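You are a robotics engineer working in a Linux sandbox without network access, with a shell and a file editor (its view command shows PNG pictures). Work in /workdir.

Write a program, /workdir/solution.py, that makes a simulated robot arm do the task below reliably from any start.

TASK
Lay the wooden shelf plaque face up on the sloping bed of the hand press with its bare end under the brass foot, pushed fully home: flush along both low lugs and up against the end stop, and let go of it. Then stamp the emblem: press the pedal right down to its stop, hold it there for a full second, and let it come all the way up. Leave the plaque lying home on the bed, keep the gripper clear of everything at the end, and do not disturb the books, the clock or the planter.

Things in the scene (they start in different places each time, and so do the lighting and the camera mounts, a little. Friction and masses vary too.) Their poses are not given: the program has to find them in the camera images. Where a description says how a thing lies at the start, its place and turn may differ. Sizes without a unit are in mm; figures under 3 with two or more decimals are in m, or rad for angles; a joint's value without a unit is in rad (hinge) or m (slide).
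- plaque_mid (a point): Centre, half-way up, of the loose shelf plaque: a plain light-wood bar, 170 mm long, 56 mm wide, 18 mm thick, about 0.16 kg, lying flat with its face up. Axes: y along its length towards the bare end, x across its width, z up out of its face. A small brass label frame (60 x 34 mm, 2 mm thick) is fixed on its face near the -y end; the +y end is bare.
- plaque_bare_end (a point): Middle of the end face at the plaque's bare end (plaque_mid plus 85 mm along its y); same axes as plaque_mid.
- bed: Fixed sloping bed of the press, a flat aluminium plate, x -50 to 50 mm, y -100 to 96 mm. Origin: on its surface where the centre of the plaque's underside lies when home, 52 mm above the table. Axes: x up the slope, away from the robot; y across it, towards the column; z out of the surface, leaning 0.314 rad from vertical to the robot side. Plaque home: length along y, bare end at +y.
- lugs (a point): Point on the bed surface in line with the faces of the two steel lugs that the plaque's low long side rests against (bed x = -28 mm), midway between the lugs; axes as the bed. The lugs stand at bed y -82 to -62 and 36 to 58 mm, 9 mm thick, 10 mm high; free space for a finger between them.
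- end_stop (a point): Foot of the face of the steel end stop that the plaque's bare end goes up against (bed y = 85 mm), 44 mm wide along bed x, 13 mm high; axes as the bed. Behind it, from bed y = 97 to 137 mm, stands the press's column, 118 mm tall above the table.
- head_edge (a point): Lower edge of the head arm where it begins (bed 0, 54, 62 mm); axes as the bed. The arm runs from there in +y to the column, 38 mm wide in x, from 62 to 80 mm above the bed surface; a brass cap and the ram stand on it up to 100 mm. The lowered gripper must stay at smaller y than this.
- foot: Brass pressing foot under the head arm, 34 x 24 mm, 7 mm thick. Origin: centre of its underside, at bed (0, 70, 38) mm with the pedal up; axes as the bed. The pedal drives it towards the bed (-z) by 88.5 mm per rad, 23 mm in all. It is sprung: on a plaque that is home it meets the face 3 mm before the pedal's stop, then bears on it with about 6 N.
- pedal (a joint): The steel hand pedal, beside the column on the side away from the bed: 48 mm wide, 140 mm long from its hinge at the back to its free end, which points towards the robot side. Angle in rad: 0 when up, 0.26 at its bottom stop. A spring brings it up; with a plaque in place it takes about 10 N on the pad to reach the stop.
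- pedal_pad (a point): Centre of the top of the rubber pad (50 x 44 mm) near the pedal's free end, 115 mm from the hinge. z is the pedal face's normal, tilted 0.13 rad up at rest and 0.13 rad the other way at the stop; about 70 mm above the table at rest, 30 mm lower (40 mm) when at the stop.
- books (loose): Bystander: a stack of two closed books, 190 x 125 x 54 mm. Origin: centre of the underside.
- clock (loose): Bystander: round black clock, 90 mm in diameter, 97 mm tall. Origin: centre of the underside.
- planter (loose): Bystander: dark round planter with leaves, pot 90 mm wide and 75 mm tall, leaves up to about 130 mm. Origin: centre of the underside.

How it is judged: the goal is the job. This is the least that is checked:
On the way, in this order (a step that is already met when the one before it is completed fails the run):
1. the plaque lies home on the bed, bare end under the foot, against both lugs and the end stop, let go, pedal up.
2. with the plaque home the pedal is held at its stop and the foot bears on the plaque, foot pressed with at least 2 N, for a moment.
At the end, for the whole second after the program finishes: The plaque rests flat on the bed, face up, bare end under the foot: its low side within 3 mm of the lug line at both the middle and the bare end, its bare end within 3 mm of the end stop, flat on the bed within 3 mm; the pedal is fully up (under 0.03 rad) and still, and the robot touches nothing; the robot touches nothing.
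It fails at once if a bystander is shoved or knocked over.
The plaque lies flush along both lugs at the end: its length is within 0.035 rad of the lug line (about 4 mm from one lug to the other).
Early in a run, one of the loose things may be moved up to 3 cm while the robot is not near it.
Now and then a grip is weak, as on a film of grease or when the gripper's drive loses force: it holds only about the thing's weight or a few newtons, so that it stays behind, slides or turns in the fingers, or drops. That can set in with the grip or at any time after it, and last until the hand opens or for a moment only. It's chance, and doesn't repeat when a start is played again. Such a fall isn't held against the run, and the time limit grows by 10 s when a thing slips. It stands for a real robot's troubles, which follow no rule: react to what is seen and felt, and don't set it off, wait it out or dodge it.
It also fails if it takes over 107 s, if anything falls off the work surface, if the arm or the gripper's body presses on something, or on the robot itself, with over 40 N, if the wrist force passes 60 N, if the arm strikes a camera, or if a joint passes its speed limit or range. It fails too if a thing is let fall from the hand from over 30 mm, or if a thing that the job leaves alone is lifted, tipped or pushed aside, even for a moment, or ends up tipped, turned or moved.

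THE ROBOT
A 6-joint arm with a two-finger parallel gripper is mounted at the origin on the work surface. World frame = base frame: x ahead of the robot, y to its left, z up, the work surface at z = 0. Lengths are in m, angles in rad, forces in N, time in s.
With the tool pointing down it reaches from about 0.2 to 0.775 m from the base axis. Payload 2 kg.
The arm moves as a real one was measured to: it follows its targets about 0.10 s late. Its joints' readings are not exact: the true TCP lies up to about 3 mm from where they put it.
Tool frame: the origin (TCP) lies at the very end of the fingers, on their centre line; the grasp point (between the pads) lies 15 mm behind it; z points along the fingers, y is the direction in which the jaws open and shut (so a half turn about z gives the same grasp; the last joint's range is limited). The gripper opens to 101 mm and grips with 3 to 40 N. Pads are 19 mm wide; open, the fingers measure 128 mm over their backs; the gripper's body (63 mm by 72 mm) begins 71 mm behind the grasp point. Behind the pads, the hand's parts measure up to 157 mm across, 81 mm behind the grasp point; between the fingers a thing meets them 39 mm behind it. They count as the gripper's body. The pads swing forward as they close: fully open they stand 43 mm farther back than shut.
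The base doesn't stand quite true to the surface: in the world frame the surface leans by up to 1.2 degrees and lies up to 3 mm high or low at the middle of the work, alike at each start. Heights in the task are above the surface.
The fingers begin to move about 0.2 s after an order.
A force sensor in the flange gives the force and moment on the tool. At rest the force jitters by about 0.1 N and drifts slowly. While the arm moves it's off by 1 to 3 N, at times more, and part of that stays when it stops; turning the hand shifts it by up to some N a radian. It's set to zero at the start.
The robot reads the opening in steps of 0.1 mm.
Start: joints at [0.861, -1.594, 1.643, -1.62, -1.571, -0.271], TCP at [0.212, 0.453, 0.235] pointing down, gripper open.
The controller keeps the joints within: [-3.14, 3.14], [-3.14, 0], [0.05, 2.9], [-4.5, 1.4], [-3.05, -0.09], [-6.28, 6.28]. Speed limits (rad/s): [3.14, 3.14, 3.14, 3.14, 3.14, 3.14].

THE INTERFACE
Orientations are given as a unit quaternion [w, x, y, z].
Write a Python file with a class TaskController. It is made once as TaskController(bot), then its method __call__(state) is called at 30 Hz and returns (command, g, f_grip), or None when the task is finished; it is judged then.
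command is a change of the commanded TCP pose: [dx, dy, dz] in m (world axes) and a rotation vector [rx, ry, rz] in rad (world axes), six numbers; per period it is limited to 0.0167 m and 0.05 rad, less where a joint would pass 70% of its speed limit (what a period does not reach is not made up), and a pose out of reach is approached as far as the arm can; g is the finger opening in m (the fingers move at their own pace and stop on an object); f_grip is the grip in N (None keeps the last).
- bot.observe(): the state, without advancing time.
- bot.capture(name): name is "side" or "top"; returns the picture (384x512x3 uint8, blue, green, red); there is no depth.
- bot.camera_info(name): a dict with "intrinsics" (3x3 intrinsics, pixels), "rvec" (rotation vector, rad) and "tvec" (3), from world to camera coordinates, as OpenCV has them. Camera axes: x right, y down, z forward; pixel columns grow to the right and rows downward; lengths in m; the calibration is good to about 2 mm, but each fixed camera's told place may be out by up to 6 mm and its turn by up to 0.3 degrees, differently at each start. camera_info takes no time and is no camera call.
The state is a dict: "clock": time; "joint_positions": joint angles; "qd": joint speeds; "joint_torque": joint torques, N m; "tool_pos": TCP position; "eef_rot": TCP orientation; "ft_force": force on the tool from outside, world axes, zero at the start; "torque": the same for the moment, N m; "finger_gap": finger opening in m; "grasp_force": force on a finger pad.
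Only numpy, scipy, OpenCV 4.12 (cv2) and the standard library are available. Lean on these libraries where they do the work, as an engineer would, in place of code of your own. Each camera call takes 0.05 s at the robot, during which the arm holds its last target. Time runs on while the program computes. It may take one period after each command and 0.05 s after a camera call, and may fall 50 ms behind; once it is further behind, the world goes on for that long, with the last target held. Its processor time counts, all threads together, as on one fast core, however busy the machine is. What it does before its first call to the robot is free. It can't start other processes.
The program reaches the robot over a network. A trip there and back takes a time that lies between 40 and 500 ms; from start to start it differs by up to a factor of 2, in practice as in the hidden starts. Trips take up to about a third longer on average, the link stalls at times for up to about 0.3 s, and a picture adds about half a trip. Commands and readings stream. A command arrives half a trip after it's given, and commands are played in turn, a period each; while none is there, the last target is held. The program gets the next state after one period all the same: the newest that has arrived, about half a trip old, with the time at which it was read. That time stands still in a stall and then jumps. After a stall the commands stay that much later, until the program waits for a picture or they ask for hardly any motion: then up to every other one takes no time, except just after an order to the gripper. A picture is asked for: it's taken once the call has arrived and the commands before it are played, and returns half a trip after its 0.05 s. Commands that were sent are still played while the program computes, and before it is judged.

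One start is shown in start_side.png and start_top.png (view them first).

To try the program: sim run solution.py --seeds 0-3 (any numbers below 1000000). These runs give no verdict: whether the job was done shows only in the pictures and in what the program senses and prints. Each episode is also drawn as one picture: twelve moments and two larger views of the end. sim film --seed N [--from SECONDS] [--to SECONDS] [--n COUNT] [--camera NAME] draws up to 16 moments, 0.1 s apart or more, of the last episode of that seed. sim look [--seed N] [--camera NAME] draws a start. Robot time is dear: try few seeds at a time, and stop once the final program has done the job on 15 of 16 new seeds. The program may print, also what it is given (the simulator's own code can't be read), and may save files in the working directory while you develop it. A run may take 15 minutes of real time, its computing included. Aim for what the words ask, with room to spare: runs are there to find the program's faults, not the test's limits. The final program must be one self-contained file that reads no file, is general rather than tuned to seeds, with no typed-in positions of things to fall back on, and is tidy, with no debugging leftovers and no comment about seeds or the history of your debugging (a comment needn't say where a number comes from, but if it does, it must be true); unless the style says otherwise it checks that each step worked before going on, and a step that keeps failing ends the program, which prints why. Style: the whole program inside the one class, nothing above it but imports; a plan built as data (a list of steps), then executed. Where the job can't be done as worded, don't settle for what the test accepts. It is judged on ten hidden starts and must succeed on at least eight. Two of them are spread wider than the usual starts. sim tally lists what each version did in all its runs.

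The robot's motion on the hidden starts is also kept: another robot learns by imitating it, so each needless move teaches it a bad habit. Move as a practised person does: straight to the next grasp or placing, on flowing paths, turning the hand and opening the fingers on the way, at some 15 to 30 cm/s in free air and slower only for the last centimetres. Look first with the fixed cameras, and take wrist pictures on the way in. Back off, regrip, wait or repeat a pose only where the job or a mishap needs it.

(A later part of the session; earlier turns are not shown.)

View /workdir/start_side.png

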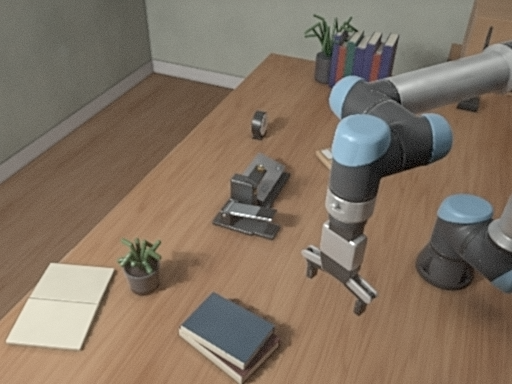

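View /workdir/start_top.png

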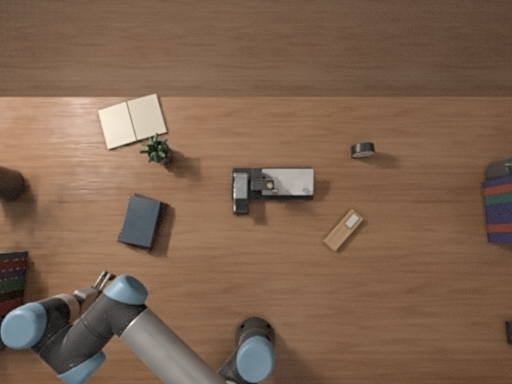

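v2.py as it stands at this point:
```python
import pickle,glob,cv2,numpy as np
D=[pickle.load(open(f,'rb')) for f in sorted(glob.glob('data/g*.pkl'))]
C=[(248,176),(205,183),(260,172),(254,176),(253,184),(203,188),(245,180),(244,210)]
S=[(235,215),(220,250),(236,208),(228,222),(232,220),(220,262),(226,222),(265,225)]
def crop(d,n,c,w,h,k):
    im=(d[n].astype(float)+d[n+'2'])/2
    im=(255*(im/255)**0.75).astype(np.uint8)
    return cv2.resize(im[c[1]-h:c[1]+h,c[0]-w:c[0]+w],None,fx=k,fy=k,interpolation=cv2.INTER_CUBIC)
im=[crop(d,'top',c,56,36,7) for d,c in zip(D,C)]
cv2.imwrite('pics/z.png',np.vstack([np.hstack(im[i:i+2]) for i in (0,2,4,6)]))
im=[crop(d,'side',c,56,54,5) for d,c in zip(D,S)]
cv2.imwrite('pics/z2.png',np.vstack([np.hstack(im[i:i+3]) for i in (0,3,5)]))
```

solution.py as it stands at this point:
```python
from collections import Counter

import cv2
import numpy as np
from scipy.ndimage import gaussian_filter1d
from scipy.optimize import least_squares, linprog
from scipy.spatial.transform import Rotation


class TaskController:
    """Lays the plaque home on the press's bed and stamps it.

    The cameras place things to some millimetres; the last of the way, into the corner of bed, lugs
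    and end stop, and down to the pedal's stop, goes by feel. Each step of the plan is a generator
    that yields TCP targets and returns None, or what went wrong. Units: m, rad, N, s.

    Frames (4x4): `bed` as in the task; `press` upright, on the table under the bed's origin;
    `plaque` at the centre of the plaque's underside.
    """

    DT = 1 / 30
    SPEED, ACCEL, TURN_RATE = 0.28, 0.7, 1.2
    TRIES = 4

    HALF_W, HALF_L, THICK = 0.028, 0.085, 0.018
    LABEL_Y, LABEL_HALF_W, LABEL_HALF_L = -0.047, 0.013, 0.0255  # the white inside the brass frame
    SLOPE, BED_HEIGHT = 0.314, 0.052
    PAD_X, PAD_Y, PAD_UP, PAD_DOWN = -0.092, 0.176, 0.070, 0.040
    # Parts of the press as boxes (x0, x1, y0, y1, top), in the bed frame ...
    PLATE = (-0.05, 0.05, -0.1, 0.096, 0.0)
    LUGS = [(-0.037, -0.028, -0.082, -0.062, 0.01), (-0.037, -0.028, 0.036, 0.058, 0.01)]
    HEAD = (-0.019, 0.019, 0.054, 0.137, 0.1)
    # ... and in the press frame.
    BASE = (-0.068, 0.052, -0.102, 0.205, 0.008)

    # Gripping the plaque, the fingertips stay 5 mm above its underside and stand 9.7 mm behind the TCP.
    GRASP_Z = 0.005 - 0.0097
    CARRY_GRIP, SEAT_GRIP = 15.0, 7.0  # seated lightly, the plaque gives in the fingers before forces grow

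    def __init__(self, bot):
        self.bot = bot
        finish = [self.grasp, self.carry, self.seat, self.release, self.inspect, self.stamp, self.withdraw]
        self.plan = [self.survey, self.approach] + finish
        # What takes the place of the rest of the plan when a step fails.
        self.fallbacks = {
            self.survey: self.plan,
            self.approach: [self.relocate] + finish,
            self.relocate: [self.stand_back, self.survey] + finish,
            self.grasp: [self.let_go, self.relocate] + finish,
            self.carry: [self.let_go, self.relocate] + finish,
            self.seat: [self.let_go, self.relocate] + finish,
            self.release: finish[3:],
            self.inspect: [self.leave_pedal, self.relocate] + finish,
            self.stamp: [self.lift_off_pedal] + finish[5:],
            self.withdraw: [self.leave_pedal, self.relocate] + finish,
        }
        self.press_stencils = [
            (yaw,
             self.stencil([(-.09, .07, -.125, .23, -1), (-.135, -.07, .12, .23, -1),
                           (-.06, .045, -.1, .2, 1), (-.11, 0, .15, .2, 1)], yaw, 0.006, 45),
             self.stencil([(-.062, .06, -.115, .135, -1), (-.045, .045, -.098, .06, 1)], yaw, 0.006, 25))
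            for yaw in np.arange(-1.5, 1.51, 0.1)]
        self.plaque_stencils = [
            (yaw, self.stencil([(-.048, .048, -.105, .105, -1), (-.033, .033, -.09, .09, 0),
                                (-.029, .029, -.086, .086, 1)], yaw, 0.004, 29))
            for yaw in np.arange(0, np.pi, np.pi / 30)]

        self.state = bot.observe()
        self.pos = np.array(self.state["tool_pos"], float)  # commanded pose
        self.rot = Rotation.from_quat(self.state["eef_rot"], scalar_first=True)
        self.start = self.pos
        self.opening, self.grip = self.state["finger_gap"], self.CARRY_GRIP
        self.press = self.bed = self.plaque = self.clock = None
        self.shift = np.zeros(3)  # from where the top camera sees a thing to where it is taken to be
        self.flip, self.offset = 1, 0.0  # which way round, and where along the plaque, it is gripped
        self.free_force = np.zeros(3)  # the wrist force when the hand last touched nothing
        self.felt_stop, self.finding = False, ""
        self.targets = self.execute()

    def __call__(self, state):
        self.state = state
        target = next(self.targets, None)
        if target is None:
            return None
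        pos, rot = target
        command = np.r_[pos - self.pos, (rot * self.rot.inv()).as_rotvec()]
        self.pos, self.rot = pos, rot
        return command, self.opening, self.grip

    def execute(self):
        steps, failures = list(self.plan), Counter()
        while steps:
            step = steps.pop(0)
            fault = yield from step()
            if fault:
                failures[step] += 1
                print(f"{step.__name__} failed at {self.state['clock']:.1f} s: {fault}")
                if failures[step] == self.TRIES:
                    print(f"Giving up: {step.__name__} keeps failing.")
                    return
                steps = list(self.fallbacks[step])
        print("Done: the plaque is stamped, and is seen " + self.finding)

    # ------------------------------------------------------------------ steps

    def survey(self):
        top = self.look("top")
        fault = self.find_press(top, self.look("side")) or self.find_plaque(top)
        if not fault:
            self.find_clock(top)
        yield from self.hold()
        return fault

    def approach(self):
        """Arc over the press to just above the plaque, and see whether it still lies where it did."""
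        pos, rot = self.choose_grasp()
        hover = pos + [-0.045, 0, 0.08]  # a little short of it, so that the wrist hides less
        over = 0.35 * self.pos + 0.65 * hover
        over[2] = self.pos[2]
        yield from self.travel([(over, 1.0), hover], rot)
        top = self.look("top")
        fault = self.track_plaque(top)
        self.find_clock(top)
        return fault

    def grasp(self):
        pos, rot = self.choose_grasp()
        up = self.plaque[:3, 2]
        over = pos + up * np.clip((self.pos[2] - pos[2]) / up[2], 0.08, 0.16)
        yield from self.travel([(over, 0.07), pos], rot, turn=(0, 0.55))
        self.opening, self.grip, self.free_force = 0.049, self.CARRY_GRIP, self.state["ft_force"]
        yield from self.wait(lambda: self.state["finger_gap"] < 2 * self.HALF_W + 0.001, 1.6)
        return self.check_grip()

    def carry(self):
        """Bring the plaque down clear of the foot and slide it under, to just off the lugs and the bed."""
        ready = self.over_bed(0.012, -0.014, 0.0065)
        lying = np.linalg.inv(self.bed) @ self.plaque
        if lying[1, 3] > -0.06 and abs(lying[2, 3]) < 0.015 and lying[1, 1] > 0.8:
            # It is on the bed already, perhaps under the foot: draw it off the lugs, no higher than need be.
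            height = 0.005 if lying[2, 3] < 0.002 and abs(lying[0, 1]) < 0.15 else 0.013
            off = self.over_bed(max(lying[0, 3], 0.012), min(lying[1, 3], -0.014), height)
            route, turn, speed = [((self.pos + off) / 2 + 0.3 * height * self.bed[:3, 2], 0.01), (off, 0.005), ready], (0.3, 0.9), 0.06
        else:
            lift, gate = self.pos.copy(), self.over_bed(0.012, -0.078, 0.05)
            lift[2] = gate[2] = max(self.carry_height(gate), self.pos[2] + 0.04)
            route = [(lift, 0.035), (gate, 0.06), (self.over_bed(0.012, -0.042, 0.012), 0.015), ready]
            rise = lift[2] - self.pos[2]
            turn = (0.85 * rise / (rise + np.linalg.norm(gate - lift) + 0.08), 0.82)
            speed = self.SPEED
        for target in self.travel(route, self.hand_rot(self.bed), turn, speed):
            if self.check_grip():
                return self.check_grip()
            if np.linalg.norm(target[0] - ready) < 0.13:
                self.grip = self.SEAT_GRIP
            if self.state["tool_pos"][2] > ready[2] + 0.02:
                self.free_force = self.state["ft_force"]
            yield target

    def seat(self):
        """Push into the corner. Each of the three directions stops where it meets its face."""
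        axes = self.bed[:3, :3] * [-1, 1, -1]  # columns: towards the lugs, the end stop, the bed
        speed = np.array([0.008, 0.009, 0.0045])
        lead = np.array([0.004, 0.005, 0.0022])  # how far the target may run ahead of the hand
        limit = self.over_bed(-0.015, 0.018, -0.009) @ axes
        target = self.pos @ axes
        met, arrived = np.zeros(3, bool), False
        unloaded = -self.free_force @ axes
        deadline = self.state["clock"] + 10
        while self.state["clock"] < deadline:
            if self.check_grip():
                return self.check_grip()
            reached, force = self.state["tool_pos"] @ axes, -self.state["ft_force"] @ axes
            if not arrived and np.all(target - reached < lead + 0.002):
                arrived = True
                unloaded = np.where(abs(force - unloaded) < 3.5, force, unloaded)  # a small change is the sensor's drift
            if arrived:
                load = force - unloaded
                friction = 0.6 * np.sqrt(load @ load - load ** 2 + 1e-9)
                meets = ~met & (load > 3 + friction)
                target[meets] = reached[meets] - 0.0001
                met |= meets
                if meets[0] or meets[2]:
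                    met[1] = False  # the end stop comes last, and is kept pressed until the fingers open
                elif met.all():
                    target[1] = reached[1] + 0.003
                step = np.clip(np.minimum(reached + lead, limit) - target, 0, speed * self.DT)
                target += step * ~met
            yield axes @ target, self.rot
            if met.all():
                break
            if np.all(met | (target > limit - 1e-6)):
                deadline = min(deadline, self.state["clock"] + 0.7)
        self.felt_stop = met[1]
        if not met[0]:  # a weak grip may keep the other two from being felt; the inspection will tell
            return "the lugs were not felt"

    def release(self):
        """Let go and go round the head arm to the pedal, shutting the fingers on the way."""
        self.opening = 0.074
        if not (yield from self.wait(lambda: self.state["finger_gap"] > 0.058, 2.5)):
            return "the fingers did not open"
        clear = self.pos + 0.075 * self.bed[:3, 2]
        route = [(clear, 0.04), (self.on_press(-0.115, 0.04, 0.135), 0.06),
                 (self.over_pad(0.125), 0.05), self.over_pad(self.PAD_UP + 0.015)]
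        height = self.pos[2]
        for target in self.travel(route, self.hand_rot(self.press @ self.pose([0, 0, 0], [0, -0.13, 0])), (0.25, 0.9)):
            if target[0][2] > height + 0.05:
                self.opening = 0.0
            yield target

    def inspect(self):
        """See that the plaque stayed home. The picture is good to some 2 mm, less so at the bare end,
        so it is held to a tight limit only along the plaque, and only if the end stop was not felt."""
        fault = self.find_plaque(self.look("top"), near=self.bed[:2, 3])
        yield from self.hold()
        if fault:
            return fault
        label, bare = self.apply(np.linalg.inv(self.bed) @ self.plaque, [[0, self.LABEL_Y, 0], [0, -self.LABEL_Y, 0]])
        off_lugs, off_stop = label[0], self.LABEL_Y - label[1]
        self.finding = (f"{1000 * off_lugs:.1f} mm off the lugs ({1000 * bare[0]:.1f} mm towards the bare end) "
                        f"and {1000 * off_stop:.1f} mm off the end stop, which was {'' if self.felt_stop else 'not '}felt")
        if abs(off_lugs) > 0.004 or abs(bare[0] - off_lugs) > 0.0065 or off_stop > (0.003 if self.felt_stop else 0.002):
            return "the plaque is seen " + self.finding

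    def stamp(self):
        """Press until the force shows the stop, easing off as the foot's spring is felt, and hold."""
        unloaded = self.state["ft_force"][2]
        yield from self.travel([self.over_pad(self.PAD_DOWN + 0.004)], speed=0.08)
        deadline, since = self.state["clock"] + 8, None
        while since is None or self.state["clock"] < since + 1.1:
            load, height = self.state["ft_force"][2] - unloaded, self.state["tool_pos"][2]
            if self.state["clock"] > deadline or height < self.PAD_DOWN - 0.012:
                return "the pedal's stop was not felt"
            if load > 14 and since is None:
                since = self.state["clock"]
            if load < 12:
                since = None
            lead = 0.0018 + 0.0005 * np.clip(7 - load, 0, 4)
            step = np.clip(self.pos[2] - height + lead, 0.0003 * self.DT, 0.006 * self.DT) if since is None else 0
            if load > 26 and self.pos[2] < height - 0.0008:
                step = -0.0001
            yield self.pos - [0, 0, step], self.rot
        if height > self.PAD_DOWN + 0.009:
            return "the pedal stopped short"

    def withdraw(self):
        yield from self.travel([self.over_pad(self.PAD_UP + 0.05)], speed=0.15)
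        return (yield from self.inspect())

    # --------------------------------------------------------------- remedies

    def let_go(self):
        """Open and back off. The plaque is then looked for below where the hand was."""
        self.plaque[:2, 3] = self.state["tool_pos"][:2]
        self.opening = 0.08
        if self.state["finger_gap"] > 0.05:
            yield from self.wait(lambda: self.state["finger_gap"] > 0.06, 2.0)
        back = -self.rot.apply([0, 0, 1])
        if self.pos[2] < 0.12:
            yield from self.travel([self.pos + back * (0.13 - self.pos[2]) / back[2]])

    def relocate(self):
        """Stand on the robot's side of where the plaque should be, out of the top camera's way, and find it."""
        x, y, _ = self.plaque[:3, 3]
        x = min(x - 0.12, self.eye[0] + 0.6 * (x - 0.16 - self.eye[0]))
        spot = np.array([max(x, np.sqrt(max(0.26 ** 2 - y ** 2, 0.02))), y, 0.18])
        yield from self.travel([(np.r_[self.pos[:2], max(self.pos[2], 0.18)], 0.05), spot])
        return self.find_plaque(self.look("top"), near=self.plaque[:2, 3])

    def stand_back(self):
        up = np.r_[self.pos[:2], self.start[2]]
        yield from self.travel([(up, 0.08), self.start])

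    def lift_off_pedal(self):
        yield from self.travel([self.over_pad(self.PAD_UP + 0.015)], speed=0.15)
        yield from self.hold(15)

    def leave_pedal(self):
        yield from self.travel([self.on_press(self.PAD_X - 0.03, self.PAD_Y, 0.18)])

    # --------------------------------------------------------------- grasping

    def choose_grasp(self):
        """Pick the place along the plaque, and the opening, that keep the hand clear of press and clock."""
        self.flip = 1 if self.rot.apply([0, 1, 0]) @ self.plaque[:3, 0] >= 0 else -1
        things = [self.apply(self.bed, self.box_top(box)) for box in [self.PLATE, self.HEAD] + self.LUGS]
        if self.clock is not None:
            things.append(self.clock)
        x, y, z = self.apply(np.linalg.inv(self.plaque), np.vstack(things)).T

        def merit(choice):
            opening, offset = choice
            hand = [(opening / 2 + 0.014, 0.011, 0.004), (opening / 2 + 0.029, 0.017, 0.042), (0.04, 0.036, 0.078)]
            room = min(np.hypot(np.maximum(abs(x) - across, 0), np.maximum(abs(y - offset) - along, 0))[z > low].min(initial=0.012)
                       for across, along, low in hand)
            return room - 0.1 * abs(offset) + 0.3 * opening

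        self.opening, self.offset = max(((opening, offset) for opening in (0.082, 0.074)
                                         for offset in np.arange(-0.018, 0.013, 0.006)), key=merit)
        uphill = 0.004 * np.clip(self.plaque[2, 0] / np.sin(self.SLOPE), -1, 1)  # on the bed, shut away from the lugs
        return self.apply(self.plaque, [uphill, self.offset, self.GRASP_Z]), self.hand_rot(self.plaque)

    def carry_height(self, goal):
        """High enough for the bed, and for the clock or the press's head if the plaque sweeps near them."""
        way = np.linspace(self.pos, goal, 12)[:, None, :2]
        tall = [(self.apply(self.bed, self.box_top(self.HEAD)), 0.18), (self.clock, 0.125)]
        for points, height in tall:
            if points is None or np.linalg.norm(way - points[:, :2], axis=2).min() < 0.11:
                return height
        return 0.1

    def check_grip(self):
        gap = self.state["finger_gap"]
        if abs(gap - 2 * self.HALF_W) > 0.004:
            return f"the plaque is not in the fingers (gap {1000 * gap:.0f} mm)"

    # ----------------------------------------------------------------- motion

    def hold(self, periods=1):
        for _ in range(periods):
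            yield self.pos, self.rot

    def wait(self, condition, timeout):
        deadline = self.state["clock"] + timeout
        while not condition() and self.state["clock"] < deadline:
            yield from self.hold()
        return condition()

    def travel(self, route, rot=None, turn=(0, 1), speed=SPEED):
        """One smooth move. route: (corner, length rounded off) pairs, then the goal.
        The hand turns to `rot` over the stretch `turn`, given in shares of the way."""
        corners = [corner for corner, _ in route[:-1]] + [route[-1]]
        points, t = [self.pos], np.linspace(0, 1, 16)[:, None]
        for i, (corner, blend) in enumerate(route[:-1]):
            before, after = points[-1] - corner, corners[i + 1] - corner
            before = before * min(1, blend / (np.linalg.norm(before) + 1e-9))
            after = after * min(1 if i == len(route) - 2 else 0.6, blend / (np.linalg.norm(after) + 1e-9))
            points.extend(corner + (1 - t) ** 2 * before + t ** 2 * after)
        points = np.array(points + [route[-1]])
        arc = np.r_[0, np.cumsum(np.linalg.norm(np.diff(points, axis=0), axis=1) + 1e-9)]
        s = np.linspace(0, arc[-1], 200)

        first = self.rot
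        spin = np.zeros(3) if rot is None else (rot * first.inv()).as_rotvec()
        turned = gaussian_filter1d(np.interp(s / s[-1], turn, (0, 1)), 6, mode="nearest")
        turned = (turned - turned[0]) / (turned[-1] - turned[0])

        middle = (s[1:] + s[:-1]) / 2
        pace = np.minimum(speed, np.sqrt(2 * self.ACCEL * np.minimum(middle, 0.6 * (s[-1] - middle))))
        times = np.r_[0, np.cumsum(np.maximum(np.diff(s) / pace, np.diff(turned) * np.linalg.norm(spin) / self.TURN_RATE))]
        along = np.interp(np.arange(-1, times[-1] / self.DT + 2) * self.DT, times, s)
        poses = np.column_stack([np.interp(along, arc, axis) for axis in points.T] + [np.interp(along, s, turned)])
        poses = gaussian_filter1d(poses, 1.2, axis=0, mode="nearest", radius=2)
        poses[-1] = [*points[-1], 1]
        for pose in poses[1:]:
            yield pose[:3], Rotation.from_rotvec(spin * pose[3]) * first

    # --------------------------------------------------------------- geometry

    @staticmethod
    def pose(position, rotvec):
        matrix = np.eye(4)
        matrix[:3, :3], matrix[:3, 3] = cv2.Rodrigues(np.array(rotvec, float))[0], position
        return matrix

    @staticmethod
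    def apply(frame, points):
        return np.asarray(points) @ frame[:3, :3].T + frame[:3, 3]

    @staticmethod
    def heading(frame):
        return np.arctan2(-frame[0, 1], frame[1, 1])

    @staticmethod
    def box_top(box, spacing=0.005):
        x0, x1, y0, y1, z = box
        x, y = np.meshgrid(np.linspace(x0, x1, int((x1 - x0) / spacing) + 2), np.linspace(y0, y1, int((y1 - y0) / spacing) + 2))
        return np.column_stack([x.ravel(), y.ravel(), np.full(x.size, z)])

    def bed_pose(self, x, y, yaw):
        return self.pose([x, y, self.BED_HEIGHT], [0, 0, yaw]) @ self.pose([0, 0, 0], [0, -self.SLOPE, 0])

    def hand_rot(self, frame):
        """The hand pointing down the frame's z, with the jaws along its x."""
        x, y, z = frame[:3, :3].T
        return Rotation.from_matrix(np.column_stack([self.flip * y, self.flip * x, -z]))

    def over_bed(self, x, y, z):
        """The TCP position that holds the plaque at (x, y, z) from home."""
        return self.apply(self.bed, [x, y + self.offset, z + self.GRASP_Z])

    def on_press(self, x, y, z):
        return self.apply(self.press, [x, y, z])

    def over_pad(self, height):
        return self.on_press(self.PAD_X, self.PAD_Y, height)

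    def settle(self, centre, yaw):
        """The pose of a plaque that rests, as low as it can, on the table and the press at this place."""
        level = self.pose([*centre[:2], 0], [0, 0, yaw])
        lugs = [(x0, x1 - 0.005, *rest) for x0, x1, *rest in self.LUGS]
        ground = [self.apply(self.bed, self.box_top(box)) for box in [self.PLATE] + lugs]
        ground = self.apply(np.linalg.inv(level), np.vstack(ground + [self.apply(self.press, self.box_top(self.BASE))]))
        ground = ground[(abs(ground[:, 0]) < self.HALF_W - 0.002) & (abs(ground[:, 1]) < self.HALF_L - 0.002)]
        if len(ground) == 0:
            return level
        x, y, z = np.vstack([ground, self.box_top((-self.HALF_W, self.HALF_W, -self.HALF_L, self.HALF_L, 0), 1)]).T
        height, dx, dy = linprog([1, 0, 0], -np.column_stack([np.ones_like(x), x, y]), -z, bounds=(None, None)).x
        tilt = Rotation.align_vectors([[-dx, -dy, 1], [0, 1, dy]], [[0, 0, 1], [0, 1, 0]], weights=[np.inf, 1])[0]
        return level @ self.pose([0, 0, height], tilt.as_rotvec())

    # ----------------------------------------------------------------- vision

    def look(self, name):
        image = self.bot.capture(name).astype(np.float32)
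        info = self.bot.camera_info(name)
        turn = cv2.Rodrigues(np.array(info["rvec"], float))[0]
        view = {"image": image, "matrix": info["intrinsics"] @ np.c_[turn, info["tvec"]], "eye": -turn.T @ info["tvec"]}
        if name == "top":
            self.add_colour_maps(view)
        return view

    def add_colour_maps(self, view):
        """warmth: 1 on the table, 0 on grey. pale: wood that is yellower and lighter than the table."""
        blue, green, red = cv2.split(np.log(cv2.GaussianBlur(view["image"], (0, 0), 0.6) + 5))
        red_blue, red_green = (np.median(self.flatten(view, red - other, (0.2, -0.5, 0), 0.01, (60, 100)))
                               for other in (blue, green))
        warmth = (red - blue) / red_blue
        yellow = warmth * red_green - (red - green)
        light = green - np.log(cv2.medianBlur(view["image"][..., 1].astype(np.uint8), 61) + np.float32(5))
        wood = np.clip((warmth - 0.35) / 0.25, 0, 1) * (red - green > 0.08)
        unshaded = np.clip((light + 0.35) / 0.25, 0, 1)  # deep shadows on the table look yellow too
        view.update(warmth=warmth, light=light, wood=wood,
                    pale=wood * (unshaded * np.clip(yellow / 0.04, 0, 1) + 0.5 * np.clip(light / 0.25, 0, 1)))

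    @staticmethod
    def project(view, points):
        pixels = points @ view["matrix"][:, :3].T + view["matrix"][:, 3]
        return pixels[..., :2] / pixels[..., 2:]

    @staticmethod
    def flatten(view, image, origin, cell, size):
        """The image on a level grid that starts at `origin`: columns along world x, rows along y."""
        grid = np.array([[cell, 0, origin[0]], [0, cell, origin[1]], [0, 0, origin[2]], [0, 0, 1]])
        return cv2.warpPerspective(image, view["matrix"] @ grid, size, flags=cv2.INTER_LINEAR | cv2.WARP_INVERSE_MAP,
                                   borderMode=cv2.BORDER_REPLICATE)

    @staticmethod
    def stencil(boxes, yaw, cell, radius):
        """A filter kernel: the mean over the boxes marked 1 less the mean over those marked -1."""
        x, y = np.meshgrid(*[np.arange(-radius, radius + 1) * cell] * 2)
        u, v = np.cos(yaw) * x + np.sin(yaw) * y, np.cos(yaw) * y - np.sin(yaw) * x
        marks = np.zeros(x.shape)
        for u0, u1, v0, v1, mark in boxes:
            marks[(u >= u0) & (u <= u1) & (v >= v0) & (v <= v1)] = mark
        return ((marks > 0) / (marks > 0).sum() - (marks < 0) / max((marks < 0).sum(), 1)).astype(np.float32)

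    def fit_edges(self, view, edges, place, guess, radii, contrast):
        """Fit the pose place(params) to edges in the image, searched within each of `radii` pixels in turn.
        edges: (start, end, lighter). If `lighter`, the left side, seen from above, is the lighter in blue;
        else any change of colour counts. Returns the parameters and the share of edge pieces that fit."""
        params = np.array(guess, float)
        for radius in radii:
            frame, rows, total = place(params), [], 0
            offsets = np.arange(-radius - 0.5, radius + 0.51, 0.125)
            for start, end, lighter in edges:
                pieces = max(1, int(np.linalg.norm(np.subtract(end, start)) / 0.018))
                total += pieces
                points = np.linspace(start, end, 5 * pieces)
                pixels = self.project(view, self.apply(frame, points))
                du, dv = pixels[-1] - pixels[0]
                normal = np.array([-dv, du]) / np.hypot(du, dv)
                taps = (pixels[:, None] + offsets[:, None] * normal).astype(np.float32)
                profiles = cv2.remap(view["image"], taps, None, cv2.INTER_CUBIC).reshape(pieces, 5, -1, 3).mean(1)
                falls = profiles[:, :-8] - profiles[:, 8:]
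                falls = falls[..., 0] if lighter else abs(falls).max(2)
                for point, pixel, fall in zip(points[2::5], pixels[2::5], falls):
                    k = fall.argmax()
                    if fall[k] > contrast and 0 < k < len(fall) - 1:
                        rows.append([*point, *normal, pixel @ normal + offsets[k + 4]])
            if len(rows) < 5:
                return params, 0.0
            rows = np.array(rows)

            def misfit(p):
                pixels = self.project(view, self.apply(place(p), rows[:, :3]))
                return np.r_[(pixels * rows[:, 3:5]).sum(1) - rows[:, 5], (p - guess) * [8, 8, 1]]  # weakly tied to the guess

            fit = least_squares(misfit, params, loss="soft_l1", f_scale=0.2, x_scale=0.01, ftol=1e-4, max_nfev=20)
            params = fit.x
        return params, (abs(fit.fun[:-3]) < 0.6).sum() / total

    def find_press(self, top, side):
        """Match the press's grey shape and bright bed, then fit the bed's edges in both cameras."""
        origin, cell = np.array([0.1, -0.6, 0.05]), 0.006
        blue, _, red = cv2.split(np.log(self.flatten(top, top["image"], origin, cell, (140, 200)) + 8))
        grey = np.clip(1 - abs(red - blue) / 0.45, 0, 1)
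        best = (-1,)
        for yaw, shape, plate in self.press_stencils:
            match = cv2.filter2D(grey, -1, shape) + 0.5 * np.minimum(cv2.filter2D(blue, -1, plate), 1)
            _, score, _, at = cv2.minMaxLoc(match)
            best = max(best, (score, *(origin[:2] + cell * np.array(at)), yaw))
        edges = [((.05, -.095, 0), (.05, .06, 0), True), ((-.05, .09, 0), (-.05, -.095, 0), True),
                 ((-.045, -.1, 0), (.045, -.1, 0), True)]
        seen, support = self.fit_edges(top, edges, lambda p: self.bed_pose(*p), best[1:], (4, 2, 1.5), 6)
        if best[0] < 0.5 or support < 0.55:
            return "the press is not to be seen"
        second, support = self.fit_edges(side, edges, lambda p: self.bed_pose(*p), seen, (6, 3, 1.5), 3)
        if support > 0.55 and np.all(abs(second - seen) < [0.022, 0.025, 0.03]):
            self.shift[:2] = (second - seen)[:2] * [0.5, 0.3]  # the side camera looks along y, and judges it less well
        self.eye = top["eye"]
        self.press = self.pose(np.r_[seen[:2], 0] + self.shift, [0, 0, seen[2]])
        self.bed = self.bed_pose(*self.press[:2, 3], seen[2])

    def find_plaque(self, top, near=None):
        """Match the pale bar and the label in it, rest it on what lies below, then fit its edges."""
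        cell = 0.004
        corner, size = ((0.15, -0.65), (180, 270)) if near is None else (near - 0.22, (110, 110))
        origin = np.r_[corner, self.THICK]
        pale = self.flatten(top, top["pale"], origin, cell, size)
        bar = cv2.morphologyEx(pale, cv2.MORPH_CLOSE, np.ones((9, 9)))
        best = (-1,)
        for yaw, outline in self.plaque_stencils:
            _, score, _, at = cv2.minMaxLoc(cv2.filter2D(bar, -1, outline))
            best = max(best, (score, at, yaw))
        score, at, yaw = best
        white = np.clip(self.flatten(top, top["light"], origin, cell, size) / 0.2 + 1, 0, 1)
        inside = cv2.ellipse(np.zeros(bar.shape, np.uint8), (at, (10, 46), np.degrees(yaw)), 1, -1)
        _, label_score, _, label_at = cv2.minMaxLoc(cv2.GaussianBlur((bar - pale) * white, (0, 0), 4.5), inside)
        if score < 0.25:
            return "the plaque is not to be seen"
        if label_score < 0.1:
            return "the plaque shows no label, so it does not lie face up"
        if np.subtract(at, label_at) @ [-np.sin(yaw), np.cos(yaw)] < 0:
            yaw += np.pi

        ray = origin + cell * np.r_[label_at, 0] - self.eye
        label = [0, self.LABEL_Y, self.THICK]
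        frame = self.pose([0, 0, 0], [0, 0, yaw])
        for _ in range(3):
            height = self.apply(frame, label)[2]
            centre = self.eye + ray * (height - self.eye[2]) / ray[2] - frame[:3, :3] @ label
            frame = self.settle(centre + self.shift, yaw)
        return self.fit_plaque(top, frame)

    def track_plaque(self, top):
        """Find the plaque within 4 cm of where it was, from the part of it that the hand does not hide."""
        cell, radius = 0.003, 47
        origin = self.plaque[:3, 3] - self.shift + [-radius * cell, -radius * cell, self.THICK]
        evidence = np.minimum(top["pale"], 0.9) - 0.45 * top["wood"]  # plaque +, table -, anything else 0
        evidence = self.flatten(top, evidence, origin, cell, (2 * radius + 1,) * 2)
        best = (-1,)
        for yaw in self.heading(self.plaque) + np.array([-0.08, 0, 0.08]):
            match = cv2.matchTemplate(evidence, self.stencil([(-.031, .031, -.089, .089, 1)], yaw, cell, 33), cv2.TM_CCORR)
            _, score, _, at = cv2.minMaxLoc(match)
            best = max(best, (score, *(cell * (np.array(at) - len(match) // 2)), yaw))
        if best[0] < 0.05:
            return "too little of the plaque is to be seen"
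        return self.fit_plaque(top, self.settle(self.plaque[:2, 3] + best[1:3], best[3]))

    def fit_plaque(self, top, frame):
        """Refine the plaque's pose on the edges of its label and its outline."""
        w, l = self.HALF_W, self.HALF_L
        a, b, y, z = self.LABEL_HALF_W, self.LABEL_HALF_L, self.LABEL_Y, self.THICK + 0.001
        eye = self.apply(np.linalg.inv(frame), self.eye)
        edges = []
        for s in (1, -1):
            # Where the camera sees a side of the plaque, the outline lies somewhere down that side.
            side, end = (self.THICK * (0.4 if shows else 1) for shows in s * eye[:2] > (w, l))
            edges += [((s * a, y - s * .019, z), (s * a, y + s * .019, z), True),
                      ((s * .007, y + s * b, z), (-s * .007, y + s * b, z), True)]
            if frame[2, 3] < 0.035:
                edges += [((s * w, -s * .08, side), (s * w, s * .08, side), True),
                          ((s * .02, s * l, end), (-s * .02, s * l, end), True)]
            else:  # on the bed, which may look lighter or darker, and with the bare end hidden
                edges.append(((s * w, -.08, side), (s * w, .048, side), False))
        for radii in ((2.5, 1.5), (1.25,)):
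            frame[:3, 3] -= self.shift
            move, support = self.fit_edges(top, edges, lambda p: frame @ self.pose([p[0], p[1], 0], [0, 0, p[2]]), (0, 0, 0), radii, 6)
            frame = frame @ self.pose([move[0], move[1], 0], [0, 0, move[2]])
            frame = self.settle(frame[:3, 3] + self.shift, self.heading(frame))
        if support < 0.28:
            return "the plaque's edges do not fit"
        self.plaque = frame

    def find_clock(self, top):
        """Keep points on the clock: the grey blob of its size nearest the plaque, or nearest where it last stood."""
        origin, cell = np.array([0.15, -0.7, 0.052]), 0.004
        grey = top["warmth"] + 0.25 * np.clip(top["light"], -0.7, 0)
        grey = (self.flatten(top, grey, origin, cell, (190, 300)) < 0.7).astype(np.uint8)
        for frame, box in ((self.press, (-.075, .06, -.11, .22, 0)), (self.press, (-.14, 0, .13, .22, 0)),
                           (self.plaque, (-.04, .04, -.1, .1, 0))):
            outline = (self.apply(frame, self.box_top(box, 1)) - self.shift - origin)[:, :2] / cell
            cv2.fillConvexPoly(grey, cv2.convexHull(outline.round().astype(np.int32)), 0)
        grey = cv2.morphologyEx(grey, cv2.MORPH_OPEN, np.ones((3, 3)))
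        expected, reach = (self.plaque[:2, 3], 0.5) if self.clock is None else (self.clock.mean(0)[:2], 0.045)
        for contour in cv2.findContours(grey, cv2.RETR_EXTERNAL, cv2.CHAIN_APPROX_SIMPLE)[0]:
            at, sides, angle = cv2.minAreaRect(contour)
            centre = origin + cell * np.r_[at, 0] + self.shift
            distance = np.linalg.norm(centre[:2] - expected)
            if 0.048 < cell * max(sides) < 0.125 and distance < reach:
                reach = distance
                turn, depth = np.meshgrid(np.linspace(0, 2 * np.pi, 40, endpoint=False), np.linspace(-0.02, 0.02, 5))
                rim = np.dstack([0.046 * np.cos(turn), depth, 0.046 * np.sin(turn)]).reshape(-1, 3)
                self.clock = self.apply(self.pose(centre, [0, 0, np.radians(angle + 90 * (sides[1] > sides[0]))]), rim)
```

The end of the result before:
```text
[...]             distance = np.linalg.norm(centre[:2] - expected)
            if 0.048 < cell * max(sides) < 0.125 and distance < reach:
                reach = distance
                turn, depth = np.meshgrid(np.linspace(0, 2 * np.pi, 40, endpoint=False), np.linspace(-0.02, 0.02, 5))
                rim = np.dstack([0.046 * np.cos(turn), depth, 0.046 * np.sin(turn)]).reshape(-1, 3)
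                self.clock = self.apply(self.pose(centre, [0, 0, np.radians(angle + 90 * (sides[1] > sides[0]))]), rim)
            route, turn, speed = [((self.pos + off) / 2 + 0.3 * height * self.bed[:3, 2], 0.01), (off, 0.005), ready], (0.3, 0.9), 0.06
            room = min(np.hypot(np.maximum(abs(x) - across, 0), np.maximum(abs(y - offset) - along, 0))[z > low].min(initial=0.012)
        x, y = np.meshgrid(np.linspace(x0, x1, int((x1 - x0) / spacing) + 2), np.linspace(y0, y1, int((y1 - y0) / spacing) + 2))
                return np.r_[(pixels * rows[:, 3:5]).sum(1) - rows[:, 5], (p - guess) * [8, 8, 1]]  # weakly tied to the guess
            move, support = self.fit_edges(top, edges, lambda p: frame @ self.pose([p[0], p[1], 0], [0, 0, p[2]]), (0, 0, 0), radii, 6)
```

```bash
cd /workdir; python3 - <<'E'
s=open('solution.py').read()
def rep(a,b):
    global s
    assert s.count(a)==1,a
    s=s.replace(a,b)
s=s.replace("self.clock","self.clock_rim")
rep("route, turn, speed = [((self.pos + off) / 2 + 0.3 * height * self.bed[:3, 2], 0.01), (off, 0.005), ready], (0.3, 0.9), 0.06",
"route = [((self.pos + off) / 2 + 0.3 * height * self.bed[:3, 2], 0.01), (off, 0.005), ready]\n            turn, speed = (0.3, 0.9), 0.06")
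rep("            hand = [(opening","            # Fingers, knuckles and body: half size across and along the plaque, and height of the underside.\n            hand = [(opening")
rep("""            room = min(np.hypot(np.maximum(abs(x) - across, 0), np.maximum(abs(y - offset) - along, 0))[z > low].min(initial=0.012)
                       for across, along, low in hand)
""","""            gaps = [np.hypot(np.maximum(abs(x) - across, 0), np.maximum(abs(y - offset) - along, 0))[z > low]
                    for across, along, low in hand]
            room = np.concatenate(gaps).min(initial=0.012)
""")
rep("int((x1 - x0) / spacing) + 2), np","int((x1 - x0) / spacing) + 2),\n                           np")
rep("""                return np.r_[(pixels * rows[:, 3:5]).sum(1) - rows[:, 5], (p - guess) * [8, 8, 1]]  # weakly tied to the guess""",
"""                tie = (p - guess) * [8, 8, 1]  # keeps what no edge settles near the guess
                return np.r_[(pixels * rows[:, 3:5]).sum(1) - rows[:, 5], tie]""")
rep("""        for radii in ((2.5, 1.5), (1.25,)):
""","""
        def moved(p):
            return frame @ self.pose([p[0], p[1], 0], [0, 0, p[2]])

        for radii in ((2.5, 1.5), (1.25,)):
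""")
rep("lambda p: frame @ self.pose([p[0], p[1], 0], [0, 0, p[2]]), (0","moved, (0")
rep("frame = frame @ self.pose([move[0], move[1], 0], [0, 0, move[2]])","frame = moved(move)")
rep("        expected, reach = (self.plaque[:2, 3], 0.5) if self.clock_rim is None else (self.clock_rim.mean(0)[:2], 0.045)\n",
"        expected, reach = self.plaque[:2, 3], 0.5\n        if self.clock_rim is not None:\n            expected, reach = self.clock_rim.mean(0)[:2], 0.045\n")
rep("                self.clock_rim = self.apply(self.pose(centre, [0, 0, np.radians(angle + 90 * (sides[1] > sides[0]))]), rim)",
"                yaw = np.radians(angle + 90 * (sides[1] > sides[0]))\n                self.clock_rim = self.apply(self.pose(centre, [0, 0, yaw]), rim)")
open('solution.py','w').write(s)
E
sim run solution.py --seeds 100-107 | grep -v -e drawn -e printed
```

```text
seed 100: ran (23.26 s, 0.36 s of it while the program computed)
  peaks (forces smoothed over 0.04 s; joint_speed as a share of its limit): {'wrist_N': 24.42, 'joint_speed': 0.49}
    Done: the plaque is stamped, and is seen -1.0 mm off the lugs (-2.7 mm towards the bare end) and -1.5 mm off the end stop, which was felt
seed 101: ran (22.21 s, 0.24 s of it while the program computed)
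  peaks (forces smoothed over 0.04 s; joint_speed as a share of its limit): {'wrist_N': 23.27, 'joint_speed': 0.29}
    Done: the plaque is stamped, and is seen -0.1 mm off the lugs (-1.1 mm towards the bare end) and -2.0 mm off the end stop, which was felt
seed 102: ran (20.03 s, 0.33 s of it while the program computed)
  peaks (forces smoothed over 0.04 s; joint_speed as a share of its limit): {'wrist_N': 28.28, 'joint_speed': 0.3}
    Done: the plaque is stamped, and is seen -1.3 mm off the lugs (-3.8 mm towards the bare end) and -0.2 mm off the end stop, which was felt
seed 103: ran (22.74 s, 0.23 s of it while the program computed)
  peaks (forces smoothed over 0.04 s; joint_speed as a share of its limit): {'wrist_N': 26.9, 'joint_speed': 0.36}
    Done: the plaque is stamped, and is seen 2.1 mm off the lugs (4.0 mm towards the bare end) and -0.5 mm off the end stop, which was felt
seed 104: ran (21.92 s, 0.38 s of it while the program computed)
  peaks (forces smoothed over 0.04 s; joint_speed as a share of its limit): {'wrist_N': 24.67, 'joint_speed': 0.32}
    Done: the plaque is stamped, and is seen -0.2 mm off the lugs (-5.4 mm towards the bare end) and -2.1 mm off the end stop, which was felt
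seed 105: ran (22.98 s, 0.32 s of it while the program computed)
  peaks (forces smoothed over 0.04 s; joint_speed as a share of its limit): {'wrist_N': 25.07, 'joint_speed': 0.38}
    Done: the plaque is stamped, and is seen 0.5 mm off the lugs (-2.1 mm towards the bare end) and -2.5 mm off the end stop, which was felt
seed 106: ran (21.55 s, 0.35 s of it while the program computed)
  peaks (forces smoothed over 0.04 s; joint_speed as a share of its limit): {'wrist_N': 29.06, 'joint_speed': 0.29}
    Done: the plaque is stamped, and is seen 1.5 mm off the lugs (3.4 mm towards the bare end) and 0.6 mm off the end stop, which was felt
seed 107: ran (21.94 s, 0.42 s of it while the program computed)
  peaks (forces smoothed over 0.04 s; joint_speed as a share of its limit): {'wrist_N': 27.71, 'joint_speed': 0.43}
    Done: the plaque is stamped, and is seen -0.7 mm off the lugs (1.2 mm towards the bare end) and 0.4 mm off the end stop, which was felt
8 run
```

```bash
cd /workdir; sim run solution.py --seeds 108-115 | grep -v -e drawn -e printed; python3 - <<'E'
import cv2,glob,numpy as np
out=[]
for s in range(100,116):
    im=cv2.imread(sorted(glob.glob(f'pics/film_*_{s}.png'))[-1])[675:,:600]
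    f=im.astype(float); g=(np.abs(f[...,2]-f[...,0])<22)&(f[...,0]>110); g[:150]=0; g[260:]=0; g[:,:200]=0; g[:,380:]=0
    d=cv2.blur(g.astype(np.float32),(60,30)); _,_,_,(x,y)=cv2.minMaxLoc(d)
    c=cv2.resize(im[y-30:y+30,x-50:x+45],None,fx=5,fy=5,interpolation=cv2.INTER_CUBIC); cv2.putText(c,str(s),(5,20),0,.7,(0,255,255),2); out.append(c)
cv2.imwrite('pics/z.png',np.vstack([np.hstack(out[i:i+4]) for i in range(0,16,4)]))
E
```

View /workdir/pics/z.png

```text
seed 108: ran (19.72 s, 0.17 s of it while the program computed)
  peaks (forces smoothed over 0.04 s; joint_speed as a share of its limit): {'wrist_N': 25.08, 'joint_speed': 0.53}
    Done: the plaque is stamped, and is seen 0.5 mm off the lugs (-4.3 mm towards the bare end) and 0.0 mm off the end stop, which was felt
seed 109: ran (21.99 s, 0.18 s of it while the program computed)
  peaks (forces smoothed over 0.04 s; joint_speed as a share of its limit): {'wrist_N': 25.81, 'joint_speed': 0.41}
    Done: the plaque is stamped, and is seen 0.9 mm off the lugs (0.6 mm towards the bare end) and -0.4 mm off the end stop, which was felt
seed 110: ran (20.92 s, 0.12 s of it while the program computed)
  peaks (forces smoothed over 0.04 s; joint_speed as a share of its limit): {'wrist_N': 27.61, 'joint_speed': 0.49}
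    Done: the plaque is stamped, and is seen 0.5 mm off the lugs (2.0 mm towards the bare end) and -0.9 mm off the end stop, which was felt
seed 111: ran (21.12 s, 0.14 s of it while the program computed)
  peaks (forces smoothed over 0.04 s; joint_speed as a share of its limit): {'wrist_N': 26.43, 'joint_speed': 0.46}
    Done: the plaque is stamped, and is seen 0.5 mm off the lugs (3.0 mm towards the bare end) and -2.3 mm off the end stop, which was felt
seed 112: ran (22.85 s, 0.47 s of it while the program computed)
  peaks (forces smoothed over 0.04 s; joint_speed as a share of its limit): {'wrist_N': 24.23, 'joint_speed': 0.41}
    Done: the plaque is stamped, and is seen -0.3 mm off the lugs (-5.0 mm towards the bare end) and -2.8 mm off the end stop, which was felt
seed 113: ran (21.23 s, 0.39 s of it while the program computed)
  peaks (forces smoothed over 0.04 s; joint_speed as a share of its limit): {'wrist_N': 26.85, 'joint_speed': 0.34}
    Done: the plaque is stamped, and is seen 1.2 mm off the lugs (2.3 mm towards the bare end) and -2.4 mm off the end stop, which was felt
seed 114: ran (26.56 s, 0.4 s of it while the program computed)
  peaks (forces smoothed over 0.04 s; joint_speed as a share of its limit): {'wrist_N': 28.62, 'joint_speed': 0.32}
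    carry failed at 7.3 s: the plaque is not in the fingers (gap 51 mm)
    Done: the plaque is stamped, and is seen 1.1 mm off the lugs (0.4 mm towards the bare end) and -0.1 mm off the end stop, which was felt
seed 115: ran (21.26 s, 0.28 s of it while the program computed)
  peaks (forces smoothed over 0.04 s; joint_speed as a share of its limit): {'wrist_N': 29.97, 'joint_speed': 0.36}
    Done: the plaque is stamped, and is seen 1.7 mm off the lugs (2.9 mm towards the bare end) and -0.2 mm off the end stop, which was felt
8 run
```

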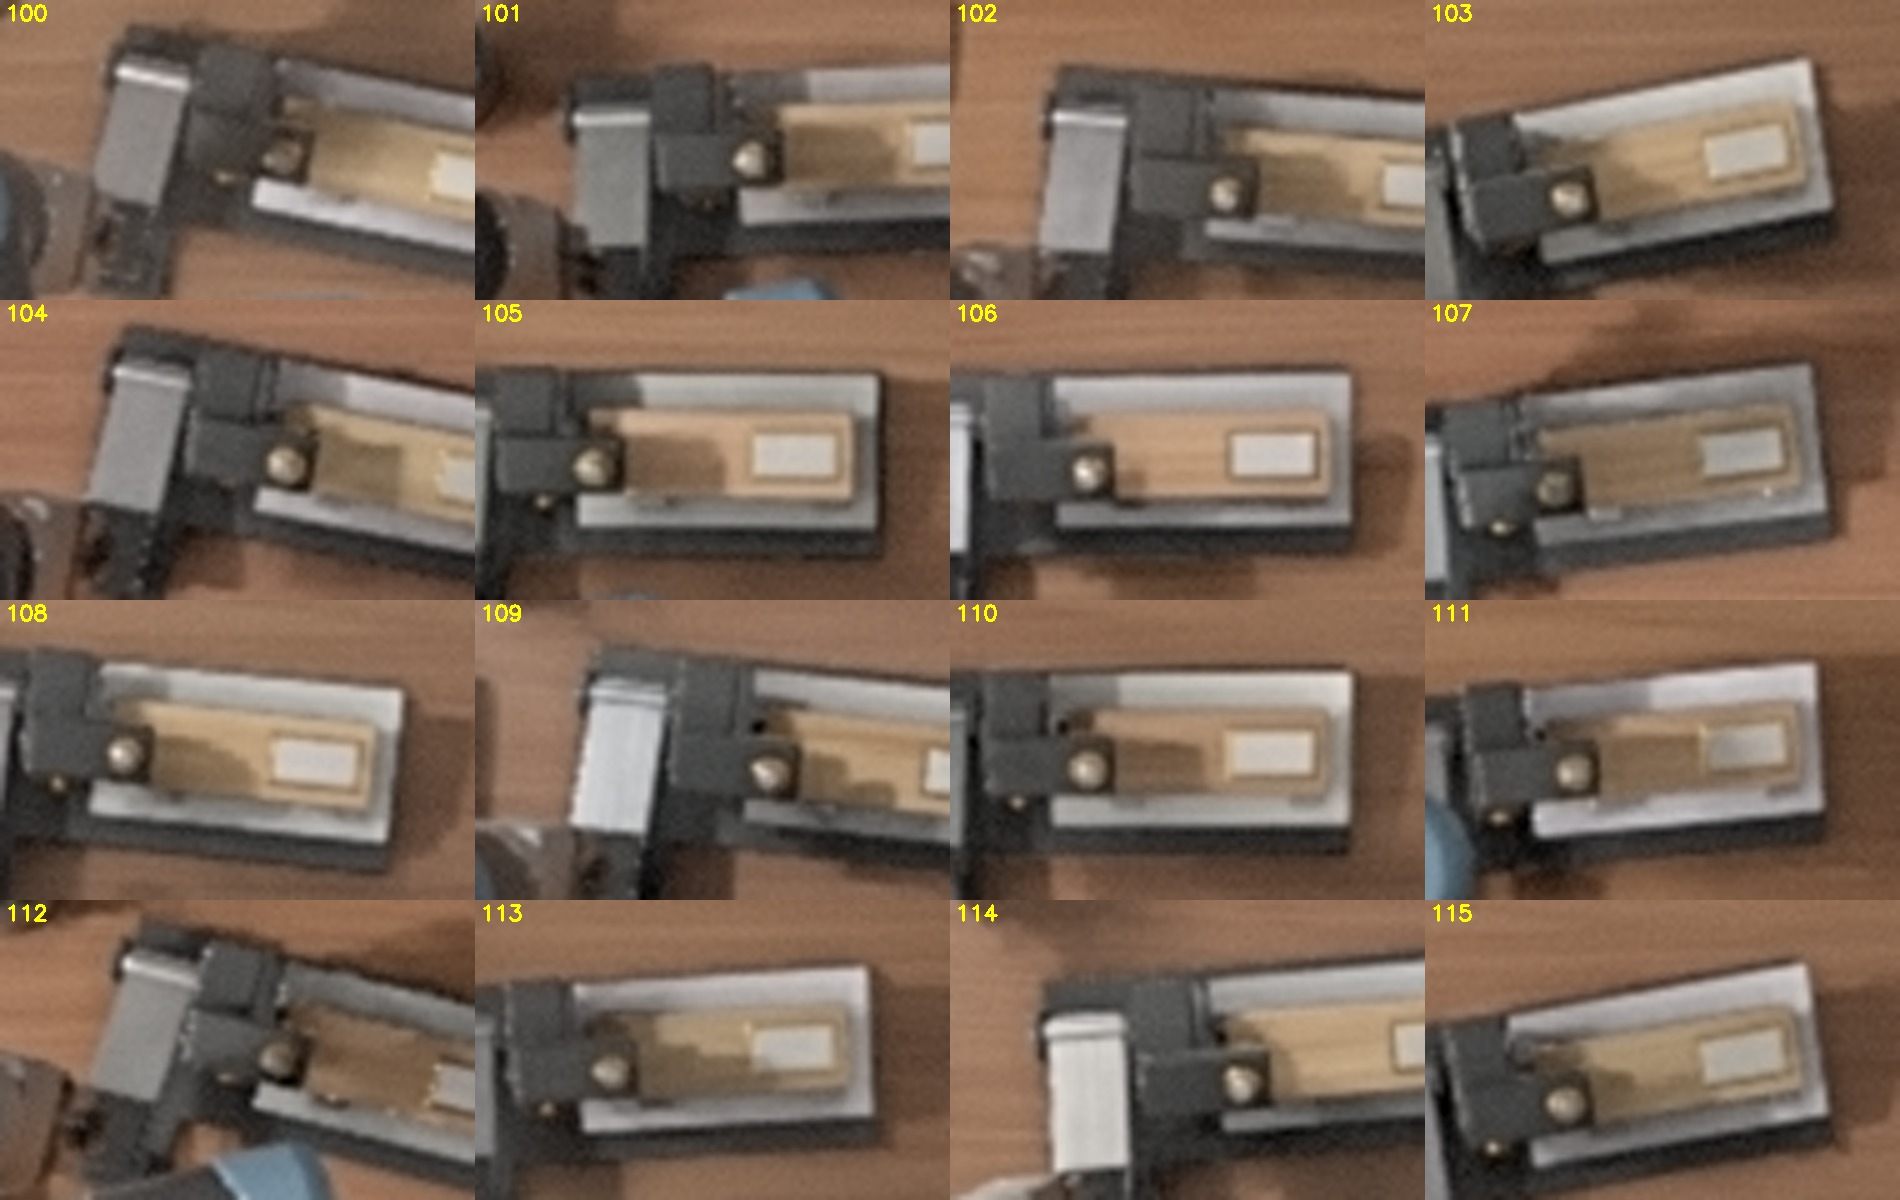

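```bash
cd /workdir; sim tally; sim film --seed 109 --from 15 --to 22 --n 12 --camera side; sim film --seed 114 --from 6 --to 9 --n 8 --camera side; ls -t pics | head -2
```

```text
versions 1-6: 34 runs
version 7, dev.py: 4 runs, on seeds 10-13; peak wrist force 44 N, highest fall 0 mm, largest shift of a thing to be left alone 0 mm
version 8, dev.py: 6 runs, on seeds 14-19; peak wrist force 28 N, highest fall 0 mm, largest shift of a thing to be left alone 0 mm
version 9, dev.py: 1 runs, on seeds 20; peak wrist force 27 N, highest fall 2 mm, largest shift of a thing to be left alone 0 mm
version 10, dev.py: 1 runs, on seeds 22; peak wrist force 23 N, highest fall 70 mm, largest shift of a thing to be left alone 0 mm
version 11, dev.py: 1 runs, on seeds 23; peak wrist force 27 N, highest fall 52 mm, largest shift of a thing to be left alone 0 mm
version 12, dev.py: 1 runs, on seeds 24; peak wrist force 37 N, highest fall 26 mm, largest shift of a thing to be left alone 0 mm
version 13, dev.py: 1 runs, on seeds 25; peak wrist force 30 N, highest fall 10 mm, largest shift of a thing to be left alone 0 mm
version 14, dev.py: 1 runs, on seeds 26; peak wrist force 28 N, highest fall 1 mm, largest shift of a thing to be left alone 0 mm
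version 15, dev.py: 1 runs, on seeds 27; peak wrist force 24 N, highest fall 0 mm, largest shift of a thing to be left alone 0 mm
version 16, dev.py: 1 runs, on seeds 21; peak wrist force 26 N, highest fall 45 mm, largest shift of a thing to be left alone 0 mm
version 17, dev.py: 3 runs, on seeds 1,8-9; peak wrist force 25 N, highest fall 0 mm, largest shift of a thing to be left alone 0 mm
version 18, solution.py as it stands: 16 runs, on seeds 100-115; peak wrist force 30 N, highest fall 0 mm, largest shift of a thing to be left alone 0 mm
picture: /workdir/pics/part_4_109.png
picture: /workdir/pics/part_5_114.png
part_5_114.png
part_4_109.png
```

View /workdir/pics/part_4_109.png

View /workdir/pics/part_5_114.png

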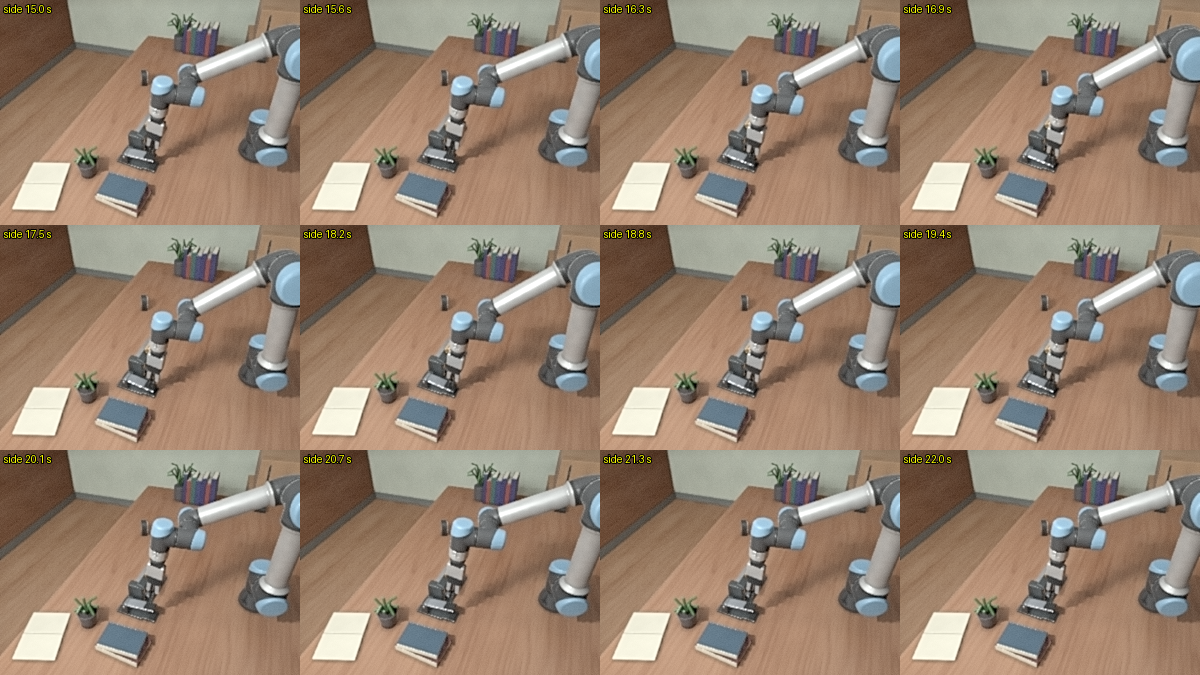

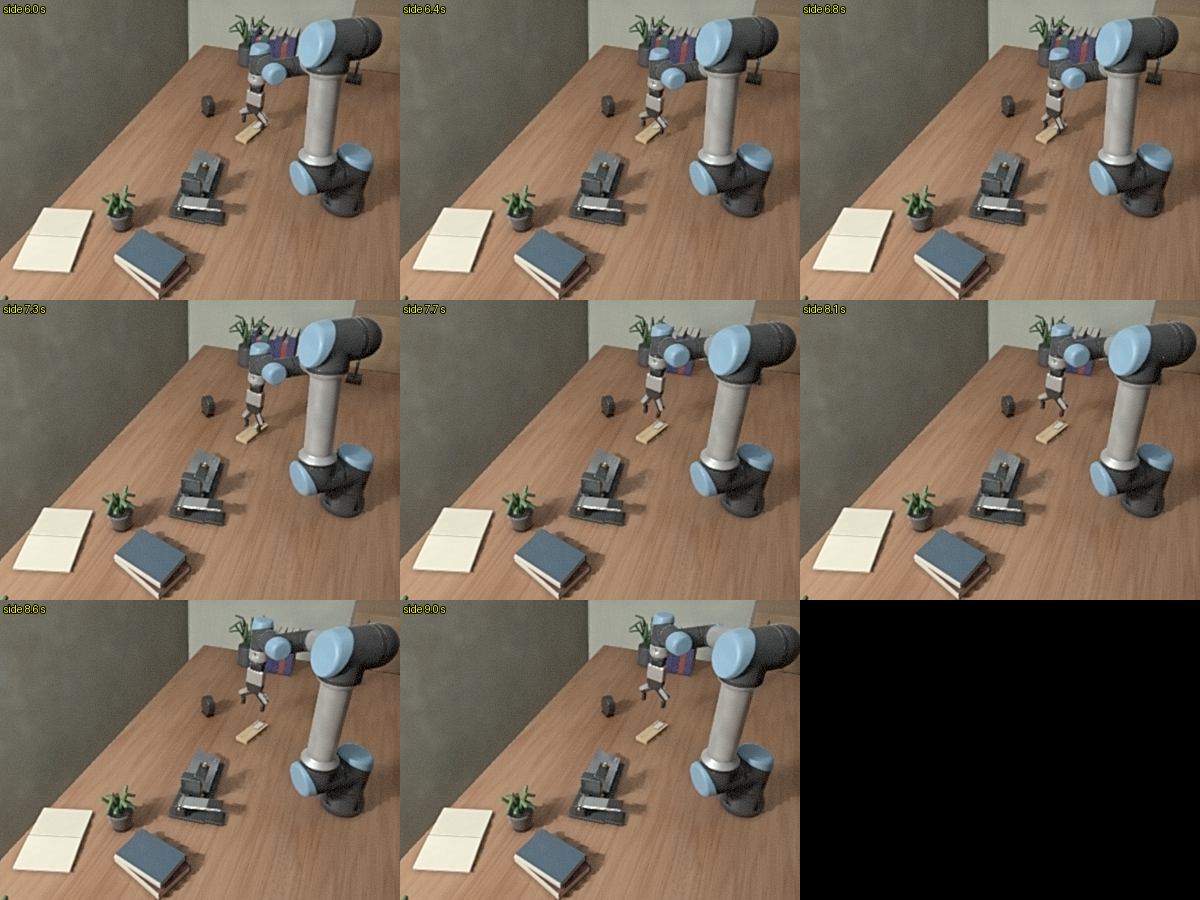

